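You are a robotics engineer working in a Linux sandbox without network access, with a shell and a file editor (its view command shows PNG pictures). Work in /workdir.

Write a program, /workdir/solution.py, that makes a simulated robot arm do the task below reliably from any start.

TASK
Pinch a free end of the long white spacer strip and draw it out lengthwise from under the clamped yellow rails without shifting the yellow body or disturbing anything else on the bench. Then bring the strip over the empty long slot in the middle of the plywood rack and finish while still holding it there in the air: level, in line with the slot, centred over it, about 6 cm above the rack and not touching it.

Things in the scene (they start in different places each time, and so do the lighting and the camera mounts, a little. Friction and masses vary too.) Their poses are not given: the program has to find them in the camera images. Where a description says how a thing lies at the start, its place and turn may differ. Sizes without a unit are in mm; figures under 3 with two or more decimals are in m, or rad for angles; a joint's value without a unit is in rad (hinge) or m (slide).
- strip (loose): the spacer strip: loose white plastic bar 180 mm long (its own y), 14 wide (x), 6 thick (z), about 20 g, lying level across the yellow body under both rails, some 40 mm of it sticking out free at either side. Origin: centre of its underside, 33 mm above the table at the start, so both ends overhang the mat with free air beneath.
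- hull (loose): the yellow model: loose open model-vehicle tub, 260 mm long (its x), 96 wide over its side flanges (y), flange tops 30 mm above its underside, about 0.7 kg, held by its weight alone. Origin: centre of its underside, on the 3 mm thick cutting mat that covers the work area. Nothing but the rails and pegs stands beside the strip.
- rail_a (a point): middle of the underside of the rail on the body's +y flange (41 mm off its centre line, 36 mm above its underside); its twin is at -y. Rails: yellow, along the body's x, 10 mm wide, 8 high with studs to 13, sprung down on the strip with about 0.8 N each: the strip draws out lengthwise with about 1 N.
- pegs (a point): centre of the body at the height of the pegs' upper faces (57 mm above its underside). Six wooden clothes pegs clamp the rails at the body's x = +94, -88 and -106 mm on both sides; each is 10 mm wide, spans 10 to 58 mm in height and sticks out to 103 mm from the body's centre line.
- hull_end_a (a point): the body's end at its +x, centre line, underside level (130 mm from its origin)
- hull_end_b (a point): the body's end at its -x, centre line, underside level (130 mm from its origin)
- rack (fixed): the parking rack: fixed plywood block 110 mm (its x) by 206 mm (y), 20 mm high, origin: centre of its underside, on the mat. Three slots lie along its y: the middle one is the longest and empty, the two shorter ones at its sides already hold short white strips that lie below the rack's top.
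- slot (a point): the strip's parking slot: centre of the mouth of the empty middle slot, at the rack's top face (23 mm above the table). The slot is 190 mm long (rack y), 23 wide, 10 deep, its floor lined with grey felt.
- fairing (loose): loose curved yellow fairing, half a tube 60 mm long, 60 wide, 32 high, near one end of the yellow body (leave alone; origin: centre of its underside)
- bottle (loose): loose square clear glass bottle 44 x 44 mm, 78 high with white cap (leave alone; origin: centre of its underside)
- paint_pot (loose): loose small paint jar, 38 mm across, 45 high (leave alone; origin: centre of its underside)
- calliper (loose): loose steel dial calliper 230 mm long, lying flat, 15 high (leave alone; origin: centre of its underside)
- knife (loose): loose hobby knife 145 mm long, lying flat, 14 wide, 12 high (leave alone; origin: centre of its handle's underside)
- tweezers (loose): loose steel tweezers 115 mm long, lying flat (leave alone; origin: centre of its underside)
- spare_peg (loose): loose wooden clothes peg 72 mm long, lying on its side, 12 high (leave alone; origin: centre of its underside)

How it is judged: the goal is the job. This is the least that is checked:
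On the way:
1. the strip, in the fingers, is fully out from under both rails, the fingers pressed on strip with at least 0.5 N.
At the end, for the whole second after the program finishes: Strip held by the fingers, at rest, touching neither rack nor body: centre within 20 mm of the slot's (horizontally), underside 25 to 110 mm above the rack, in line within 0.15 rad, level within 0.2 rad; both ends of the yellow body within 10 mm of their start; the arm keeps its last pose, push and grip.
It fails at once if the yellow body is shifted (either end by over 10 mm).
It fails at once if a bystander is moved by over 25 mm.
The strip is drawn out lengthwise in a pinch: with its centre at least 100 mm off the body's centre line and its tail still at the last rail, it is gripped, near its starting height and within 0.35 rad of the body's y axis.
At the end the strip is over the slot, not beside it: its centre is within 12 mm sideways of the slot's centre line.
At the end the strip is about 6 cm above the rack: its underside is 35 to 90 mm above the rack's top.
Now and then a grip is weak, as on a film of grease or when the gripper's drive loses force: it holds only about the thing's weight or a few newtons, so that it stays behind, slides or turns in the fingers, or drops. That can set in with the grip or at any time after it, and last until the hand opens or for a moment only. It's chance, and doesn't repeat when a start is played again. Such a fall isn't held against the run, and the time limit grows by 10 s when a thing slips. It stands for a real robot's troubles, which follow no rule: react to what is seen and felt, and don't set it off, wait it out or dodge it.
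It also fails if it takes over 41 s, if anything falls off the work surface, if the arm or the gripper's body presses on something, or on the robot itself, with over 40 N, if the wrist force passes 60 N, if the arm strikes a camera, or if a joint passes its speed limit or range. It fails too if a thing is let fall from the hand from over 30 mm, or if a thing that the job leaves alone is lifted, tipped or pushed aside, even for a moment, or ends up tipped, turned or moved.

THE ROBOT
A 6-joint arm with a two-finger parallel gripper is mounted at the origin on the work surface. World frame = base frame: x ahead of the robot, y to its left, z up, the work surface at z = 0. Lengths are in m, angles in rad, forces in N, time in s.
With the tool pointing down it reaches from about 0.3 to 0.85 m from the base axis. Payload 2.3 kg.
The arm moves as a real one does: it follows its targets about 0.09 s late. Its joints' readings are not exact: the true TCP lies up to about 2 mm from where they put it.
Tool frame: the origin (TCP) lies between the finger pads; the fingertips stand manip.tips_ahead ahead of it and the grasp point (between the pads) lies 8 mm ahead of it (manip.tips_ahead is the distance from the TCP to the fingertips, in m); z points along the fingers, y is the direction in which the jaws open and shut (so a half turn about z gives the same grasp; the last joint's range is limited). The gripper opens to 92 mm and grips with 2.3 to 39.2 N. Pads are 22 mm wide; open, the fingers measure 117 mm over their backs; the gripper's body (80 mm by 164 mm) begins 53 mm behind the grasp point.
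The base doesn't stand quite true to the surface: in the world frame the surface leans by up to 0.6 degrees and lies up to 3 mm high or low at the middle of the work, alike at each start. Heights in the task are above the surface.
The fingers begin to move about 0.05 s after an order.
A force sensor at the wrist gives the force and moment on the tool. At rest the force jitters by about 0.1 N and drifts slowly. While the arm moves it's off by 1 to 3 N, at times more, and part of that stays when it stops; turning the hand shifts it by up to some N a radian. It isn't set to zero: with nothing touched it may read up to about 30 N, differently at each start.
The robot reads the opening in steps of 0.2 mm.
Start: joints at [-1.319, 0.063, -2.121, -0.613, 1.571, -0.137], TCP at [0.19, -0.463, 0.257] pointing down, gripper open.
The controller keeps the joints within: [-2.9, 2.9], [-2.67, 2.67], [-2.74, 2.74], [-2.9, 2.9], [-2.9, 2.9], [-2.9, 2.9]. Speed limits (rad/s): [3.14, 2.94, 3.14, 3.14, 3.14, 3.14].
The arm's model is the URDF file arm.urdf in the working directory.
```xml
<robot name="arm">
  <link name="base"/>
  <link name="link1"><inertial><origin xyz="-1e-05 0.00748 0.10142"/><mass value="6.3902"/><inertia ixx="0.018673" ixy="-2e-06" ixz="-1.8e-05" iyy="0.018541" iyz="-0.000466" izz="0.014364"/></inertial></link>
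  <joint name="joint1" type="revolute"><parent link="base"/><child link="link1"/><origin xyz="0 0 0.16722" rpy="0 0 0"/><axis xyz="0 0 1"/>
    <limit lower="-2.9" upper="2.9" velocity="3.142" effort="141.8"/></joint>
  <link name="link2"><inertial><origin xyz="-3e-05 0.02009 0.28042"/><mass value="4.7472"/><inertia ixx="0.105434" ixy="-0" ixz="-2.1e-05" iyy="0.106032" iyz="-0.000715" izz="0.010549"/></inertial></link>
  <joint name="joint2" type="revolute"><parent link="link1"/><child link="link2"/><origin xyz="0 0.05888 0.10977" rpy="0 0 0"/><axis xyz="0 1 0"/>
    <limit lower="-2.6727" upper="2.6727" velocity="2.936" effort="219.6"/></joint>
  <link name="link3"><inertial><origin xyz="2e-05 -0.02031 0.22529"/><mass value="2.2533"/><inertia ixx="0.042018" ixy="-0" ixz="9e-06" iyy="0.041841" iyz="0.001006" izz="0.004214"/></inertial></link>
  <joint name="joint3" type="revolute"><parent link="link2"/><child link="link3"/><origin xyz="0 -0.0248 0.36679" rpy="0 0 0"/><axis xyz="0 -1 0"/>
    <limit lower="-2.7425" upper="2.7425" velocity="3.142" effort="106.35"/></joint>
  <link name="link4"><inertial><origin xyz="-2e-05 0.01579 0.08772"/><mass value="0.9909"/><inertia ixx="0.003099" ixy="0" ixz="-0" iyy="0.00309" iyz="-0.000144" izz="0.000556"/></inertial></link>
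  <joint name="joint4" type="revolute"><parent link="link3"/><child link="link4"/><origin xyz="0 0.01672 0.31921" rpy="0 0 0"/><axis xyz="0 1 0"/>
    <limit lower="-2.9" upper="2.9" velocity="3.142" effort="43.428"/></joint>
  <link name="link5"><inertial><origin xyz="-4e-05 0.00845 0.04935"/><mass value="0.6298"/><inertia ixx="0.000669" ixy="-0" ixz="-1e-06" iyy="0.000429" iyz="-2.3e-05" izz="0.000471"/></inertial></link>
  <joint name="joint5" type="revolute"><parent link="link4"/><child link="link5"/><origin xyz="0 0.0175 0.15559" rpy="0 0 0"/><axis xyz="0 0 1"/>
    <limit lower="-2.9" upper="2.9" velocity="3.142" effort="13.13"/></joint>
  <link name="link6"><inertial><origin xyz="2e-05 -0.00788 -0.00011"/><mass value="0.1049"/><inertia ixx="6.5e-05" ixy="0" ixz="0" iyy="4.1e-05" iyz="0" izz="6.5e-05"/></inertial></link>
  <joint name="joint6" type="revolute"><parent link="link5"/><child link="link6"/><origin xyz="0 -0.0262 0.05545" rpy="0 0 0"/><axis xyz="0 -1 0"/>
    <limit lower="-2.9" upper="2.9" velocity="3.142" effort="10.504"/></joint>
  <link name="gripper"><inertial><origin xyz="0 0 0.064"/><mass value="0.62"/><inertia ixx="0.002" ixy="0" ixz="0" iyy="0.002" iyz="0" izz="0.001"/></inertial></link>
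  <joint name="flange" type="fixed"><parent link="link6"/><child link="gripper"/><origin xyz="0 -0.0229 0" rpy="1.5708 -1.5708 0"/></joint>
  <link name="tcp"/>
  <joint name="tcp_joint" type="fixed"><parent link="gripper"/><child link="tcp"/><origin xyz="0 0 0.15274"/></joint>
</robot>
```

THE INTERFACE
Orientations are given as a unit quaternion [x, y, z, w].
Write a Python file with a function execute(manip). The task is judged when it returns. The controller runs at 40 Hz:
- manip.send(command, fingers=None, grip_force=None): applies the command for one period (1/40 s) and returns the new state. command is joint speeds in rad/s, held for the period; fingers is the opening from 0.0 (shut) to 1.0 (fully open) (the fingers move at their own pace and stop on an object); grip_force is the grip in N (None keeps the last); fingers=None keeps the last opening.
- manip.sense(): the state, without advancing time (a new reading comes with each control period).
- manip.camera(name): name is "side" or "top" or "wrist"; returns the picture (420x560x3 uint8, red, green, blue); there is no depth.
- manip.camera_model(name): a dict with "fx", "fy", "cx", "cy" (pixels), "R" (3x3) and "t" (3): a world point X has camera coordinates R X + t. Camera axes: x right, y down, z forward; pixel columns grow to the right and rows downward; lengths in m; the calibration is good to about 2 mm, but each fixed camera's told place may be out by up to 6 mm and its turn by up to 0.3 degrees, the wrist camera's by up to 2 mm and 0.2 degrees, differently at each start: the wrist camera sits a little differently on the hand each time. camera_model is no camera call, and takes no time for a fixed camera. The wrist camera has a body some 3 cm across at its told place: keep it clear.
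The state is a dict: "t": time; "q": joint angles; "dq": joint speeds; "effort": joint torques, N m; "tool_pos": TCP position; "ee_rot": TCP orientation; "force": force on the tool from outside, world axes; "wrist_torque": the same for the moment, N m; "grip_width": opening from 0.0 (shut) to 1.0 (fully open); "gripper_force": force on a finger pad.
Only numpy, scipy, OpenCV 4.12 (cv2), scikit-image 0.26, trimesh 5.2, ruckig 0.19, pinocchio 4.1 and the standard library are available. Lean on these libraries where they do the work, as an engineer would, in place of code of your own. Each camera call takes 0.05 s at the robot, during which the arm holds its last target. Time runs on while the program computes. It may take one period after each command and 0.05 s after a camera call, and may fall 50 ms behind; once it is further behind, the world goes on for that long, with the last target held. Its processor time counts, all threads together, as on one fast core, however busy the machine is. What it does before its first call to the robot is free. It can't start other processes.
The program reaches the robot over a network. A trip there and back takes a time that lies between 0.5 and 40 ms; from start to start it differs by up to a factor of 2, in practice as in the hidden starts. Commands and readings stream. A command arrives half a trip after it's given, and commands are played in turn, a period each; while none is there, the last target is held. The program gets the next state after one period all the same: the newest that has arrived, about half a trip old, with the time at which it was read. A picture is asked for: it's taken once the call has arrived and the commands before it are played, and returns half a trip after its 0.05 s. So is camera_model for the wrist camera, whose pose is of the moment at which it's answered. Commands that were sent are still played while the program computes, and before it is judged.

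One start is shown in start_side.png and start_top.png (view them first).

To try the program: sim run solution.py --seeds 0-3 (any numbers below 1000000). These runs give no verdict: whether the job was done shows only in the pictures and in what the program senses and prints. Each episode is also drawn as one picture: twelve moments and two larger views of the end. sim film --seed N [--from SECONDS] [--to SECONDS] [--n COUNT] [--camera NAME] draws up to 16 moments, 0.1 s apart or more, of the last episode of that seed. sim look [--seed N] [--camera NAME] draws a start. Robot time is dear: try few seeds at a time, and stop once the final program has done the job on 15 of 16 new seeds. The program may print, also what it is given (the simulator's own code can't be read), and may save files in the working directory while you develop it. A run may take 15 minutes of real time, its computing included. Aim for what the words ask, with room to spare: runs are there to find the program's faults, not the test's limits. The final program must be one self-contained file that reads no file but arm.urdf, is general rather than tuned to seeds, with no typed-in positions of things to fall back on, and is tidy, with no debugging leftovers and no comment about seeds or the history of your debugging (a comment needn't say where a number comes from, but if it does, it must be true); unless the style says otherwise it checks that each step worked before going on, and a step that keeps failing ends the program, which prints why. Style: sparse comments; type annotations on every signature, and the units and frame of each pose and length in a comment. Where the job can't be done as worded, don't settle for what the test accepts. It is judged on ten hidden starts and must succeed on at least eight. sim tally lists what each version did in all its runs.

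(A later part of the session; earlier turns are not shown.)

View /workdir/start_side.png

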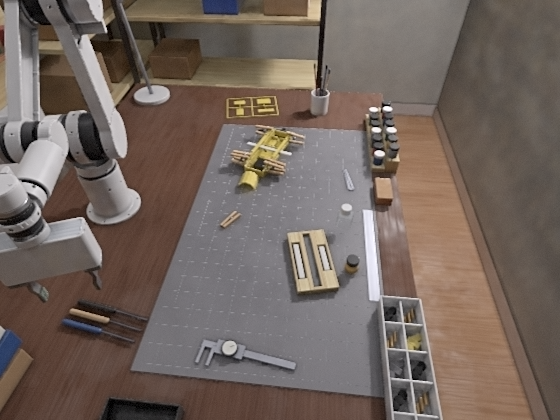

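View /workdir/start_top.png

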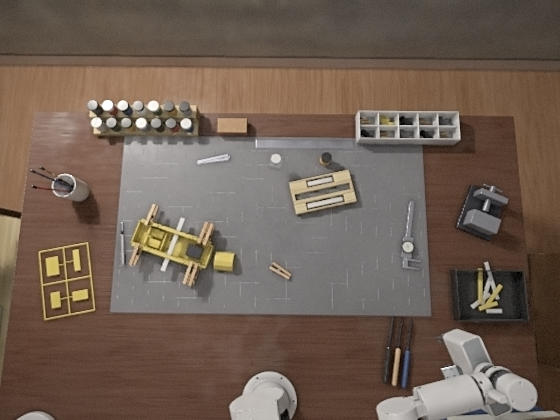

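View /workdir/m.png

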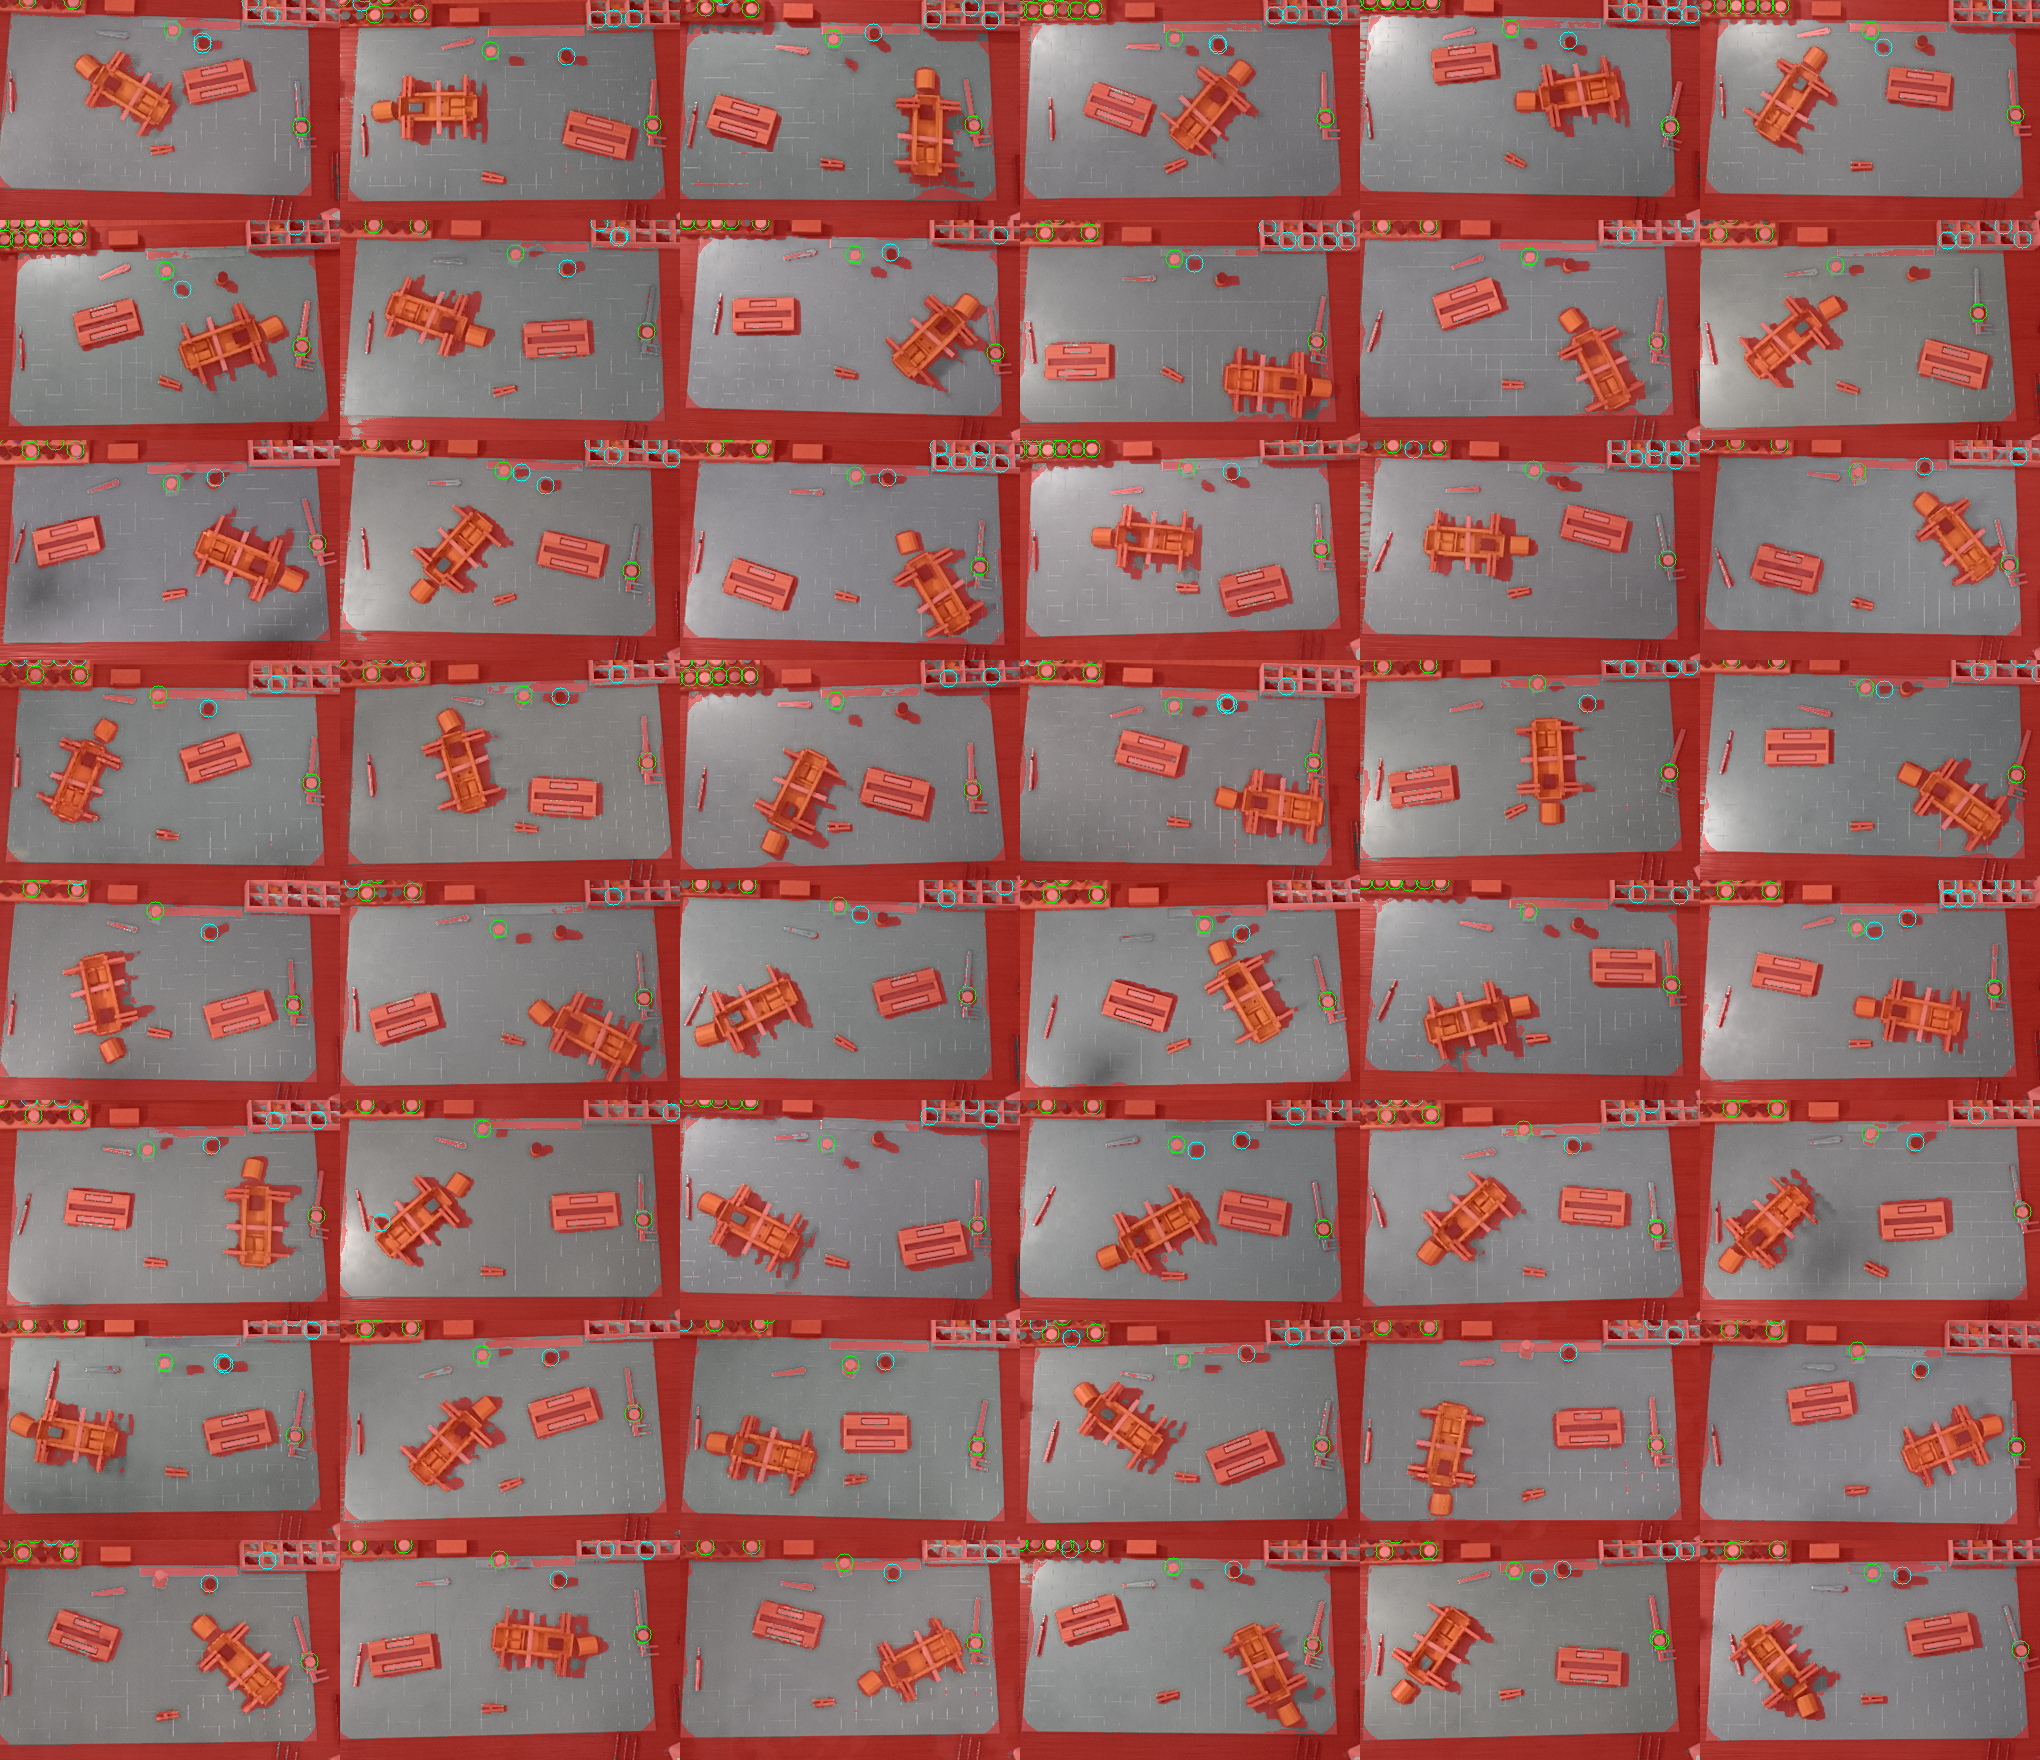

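```bash
cd /workdir; python3 - <<'E'
import pickle,glob,numpy as np,cv2
np.set_printoptions(linewidth=220)
out=[]
for f in sorted(glob.glob('data/col*')):
    p,_=pickle.load(open(f,'rb')); D={x[0]:x[1] for x in p}
    for k in ('pull3','over'):
        for r in (60,200):
            print(k,r)
            for c in range(3): print(D[k][r-2:r+3,254:304,c].mean(0).astype(int))
    out+=[cv2.resize(D[k][:260,240:320,::-1],None,fx=4,fy=4,interpolation=0) for k in ('pull3','over','end')]
cv2.imwrite('m.png',np.hstack(out))
E
```

View /workdir/m.png

```text
pull3 60
[113 114 109 108  99  67 255 255 235 231 230 231 229 228 228 228 228 228 228 229 229 228 228 228 227 228 228 229 229 229 229 229 230 229 231 230 231 230 230 231 233 238 244 224 139 107 123 128 128 128]
[111 113 108 106  97  65 255 253 231 226 226 226 224 224 224 223 224 223 224 224 225 224 223 224 223 224 223 225 224 224 224 224 225 225 226 226 226 225 226 226 228 233 240 220 136 105 121 126 127 126]
[111 113 108 106  96  63 255 249 226 222 221 222 220 220 220 219 220 219 220 220 221 219 219 219 219 220 219 220 219 219 220 219 220 220 221 221 221 220 221 221 223 228 236 216 133 104 120 126 127 126]
pull3 200
[124 121 121 121 124 117  96 130 227 220 210 210 210 210 210 211 213 214 212 213 213 214 213 213 213 214 213 213 214 213 214 213 214 214 214 215 215 214 216 224 207 144 112 118 120 121 120 122 121 121]
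[123 119 119 119 122 115  93 127 224 216 206 205 205 205 205 206 207 209 207 208 207 209 208 208 208 208 207 207 208 208 209 208 209 209 209 210 209 209 211 218 202 140 109 116 119 119 119 120 119 119]
[122 119 119 119 122 114  92 124 220 212 202 201 200 200 200 201 202 204 202 203 203 204 203 203 203 203 202 203 203 203 204 203 204 204 204 205 205 204 206 214 199 137 108 115 119 120 119 121 120 119]
over 60
[182 178 164 141  52   0 214 227 213 208 205 206 205 205 203 204 204 204 205 205 206 204 203 203 203 203 202 203 204 202 202 203 203 203 205 204 204 204 204 204 208 213 218 213 155 146 155 154 158 176]
[163 160 147 127  41   0 208 222 208 203 200 201 200 200 199 199 199 199 200 200 201 199 198 198 198 198 196 197 199 197 197 198 198 198 200 199 199 199 199 199 203 207 210 203 142 128 136 133 136 155]
[138 137 127 110  30   0 202 217 203 198 195 196 195 195 194 194 194 194 195 195 195 194 193 193 194 194 192 193 194 192 192 193 193 193 195 194 194 194 194 194 198 201 202 192 126 109 112 108 110 128]
over 200
[200 203 203 200 172 129  54  88 209 208 197 193 190 191 187 187 188 187 187 189 187 187 188 189 187 188 186 186 187 186 189 187 187 186 189 189 187 188 188 192 183 185 192 198 198 196 196 192 188 193]
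[181 184 185 183 158 118  46  82 204 204 192 189 186 186 182 182 183 182 182 184 182 182 183 184 182 183 182 181 182 181 184 182 182 182 184 184 182 183 183 184 172 170 174 177 176 174 175 170 167 171]
[151 155 157 159 138 104  36  76 200 200 188 185 181 182 178 178 179 178 178 179 178 178 178 180 178 179 177 177 178 177 180 177 178 177 180 180 178 178 177 176 159 152 149 150 147 144 145 140 136 141]
pull3 60
[ 90  86  78  55 185 226 226 221 217 218 218 216 218 217 217 216 217 217 217 217 217 217 218 218 217 217 217 218 216 216 218 217 217 216 217 217 216 218 218 219 221 229 222 141 107 116 122 120 121 122]
[ 87  83  74  51 179 219 219 214 209 211 210 208 210 210 209 209 210 210 210 210 210 210 211 211 210 210 210 211 209 209 211 210 210 209 210 210 209 211 211 212 214 223 217 136 104 114 120 118 119 120]
[ 87  83  74  50 178 218 217 212 207 209 208 206 208 208 208 207 208 208 208 208 208 208 209 209 208 208 208 209 208 208 209 208 208 207 208 208 207 210 209 210 213 221 216 136 104 114 121 118 120 121]
pull3 200
[ 78  75  77  70  61  88 209 223 214 211 211 210 210 211 210 209 209 210 210 209 211 210 210 210 211 211 211 210 211 209 210 211 212 209 210 210 211 212 218 228 146 104 116 121 119 123 121 122 124 123]
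[ 76  73  75  67  58  84 203 217 208 204 204 203 203 204 203 202 202 203 203 203 204 203 203 203 204 204 204 203 203 202 203 204 204 202 203 203 204 206 212 223 142 101 113 119 117 121 119 120 122 121]
[ 76  74  75  68  57  83 202 216 206 203 203 201 201 203 201 201 201 201 201 201 203 202 202 201 202 203 202 202 202 201 201 202 203 200 201 202 202 204 211 222 141 101 114 120 119 122 120 121 123 122]
over 60
[183 187 191 176 174 203 216 215 212 210 211 208 211 209 210 210 209 210 211 211 211 210 211 209 209 211 210 209 211 210 210 209 209 210 208 210 210 210 211 210 214 224 216 176 177 185 184 188 192 190]
[160 165 171 159 160 192 208 207 205 203 203 201 204 201 203 203 202 203 204 204 204 204 204 202 202 204 203 202 204 203 202 202 202 203 201 203 203 203 203 203 206 214 202 159 156 162 160 163 167 165]
[133 139 148 140 147 184 202 204 202 201 201 199 201 199 201 201 200 201 201 202 202 201 202 200 200 202 201 200 202 201 201 200 200 201 199 201 201 201 201 200 202 208 192 143 135 137 133 135 139 136]
over 200
[182 185 183 185 185 167 189 210 209 205 204 204 204 204 203 203 203 203 204 203 202 204 206 202 204 205 204 204 204 206 205 205 205 205 204 206 207 210 212 224 158 162 180 182 179 182 193 194 187 176]
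[159 162 161 164 166 150 176 200 201 198 197 197 197 197 196 196 196 196 196 196 195 196 198 195 197 198 197 197 197 198 198 198 198 198 197 199 199 202 203 212 142 143 159 159 155 158 169 170 163 152]
[131 134 133 139 144 133 165 193 197 195 194 195 195 195 194 194 193 193 194 194 192 194 196 193 195 196 195 195 195 196 196 195 196 195 195 196 197 198 198 203 127 123 134 132 127 130 140 141 134 124]
```

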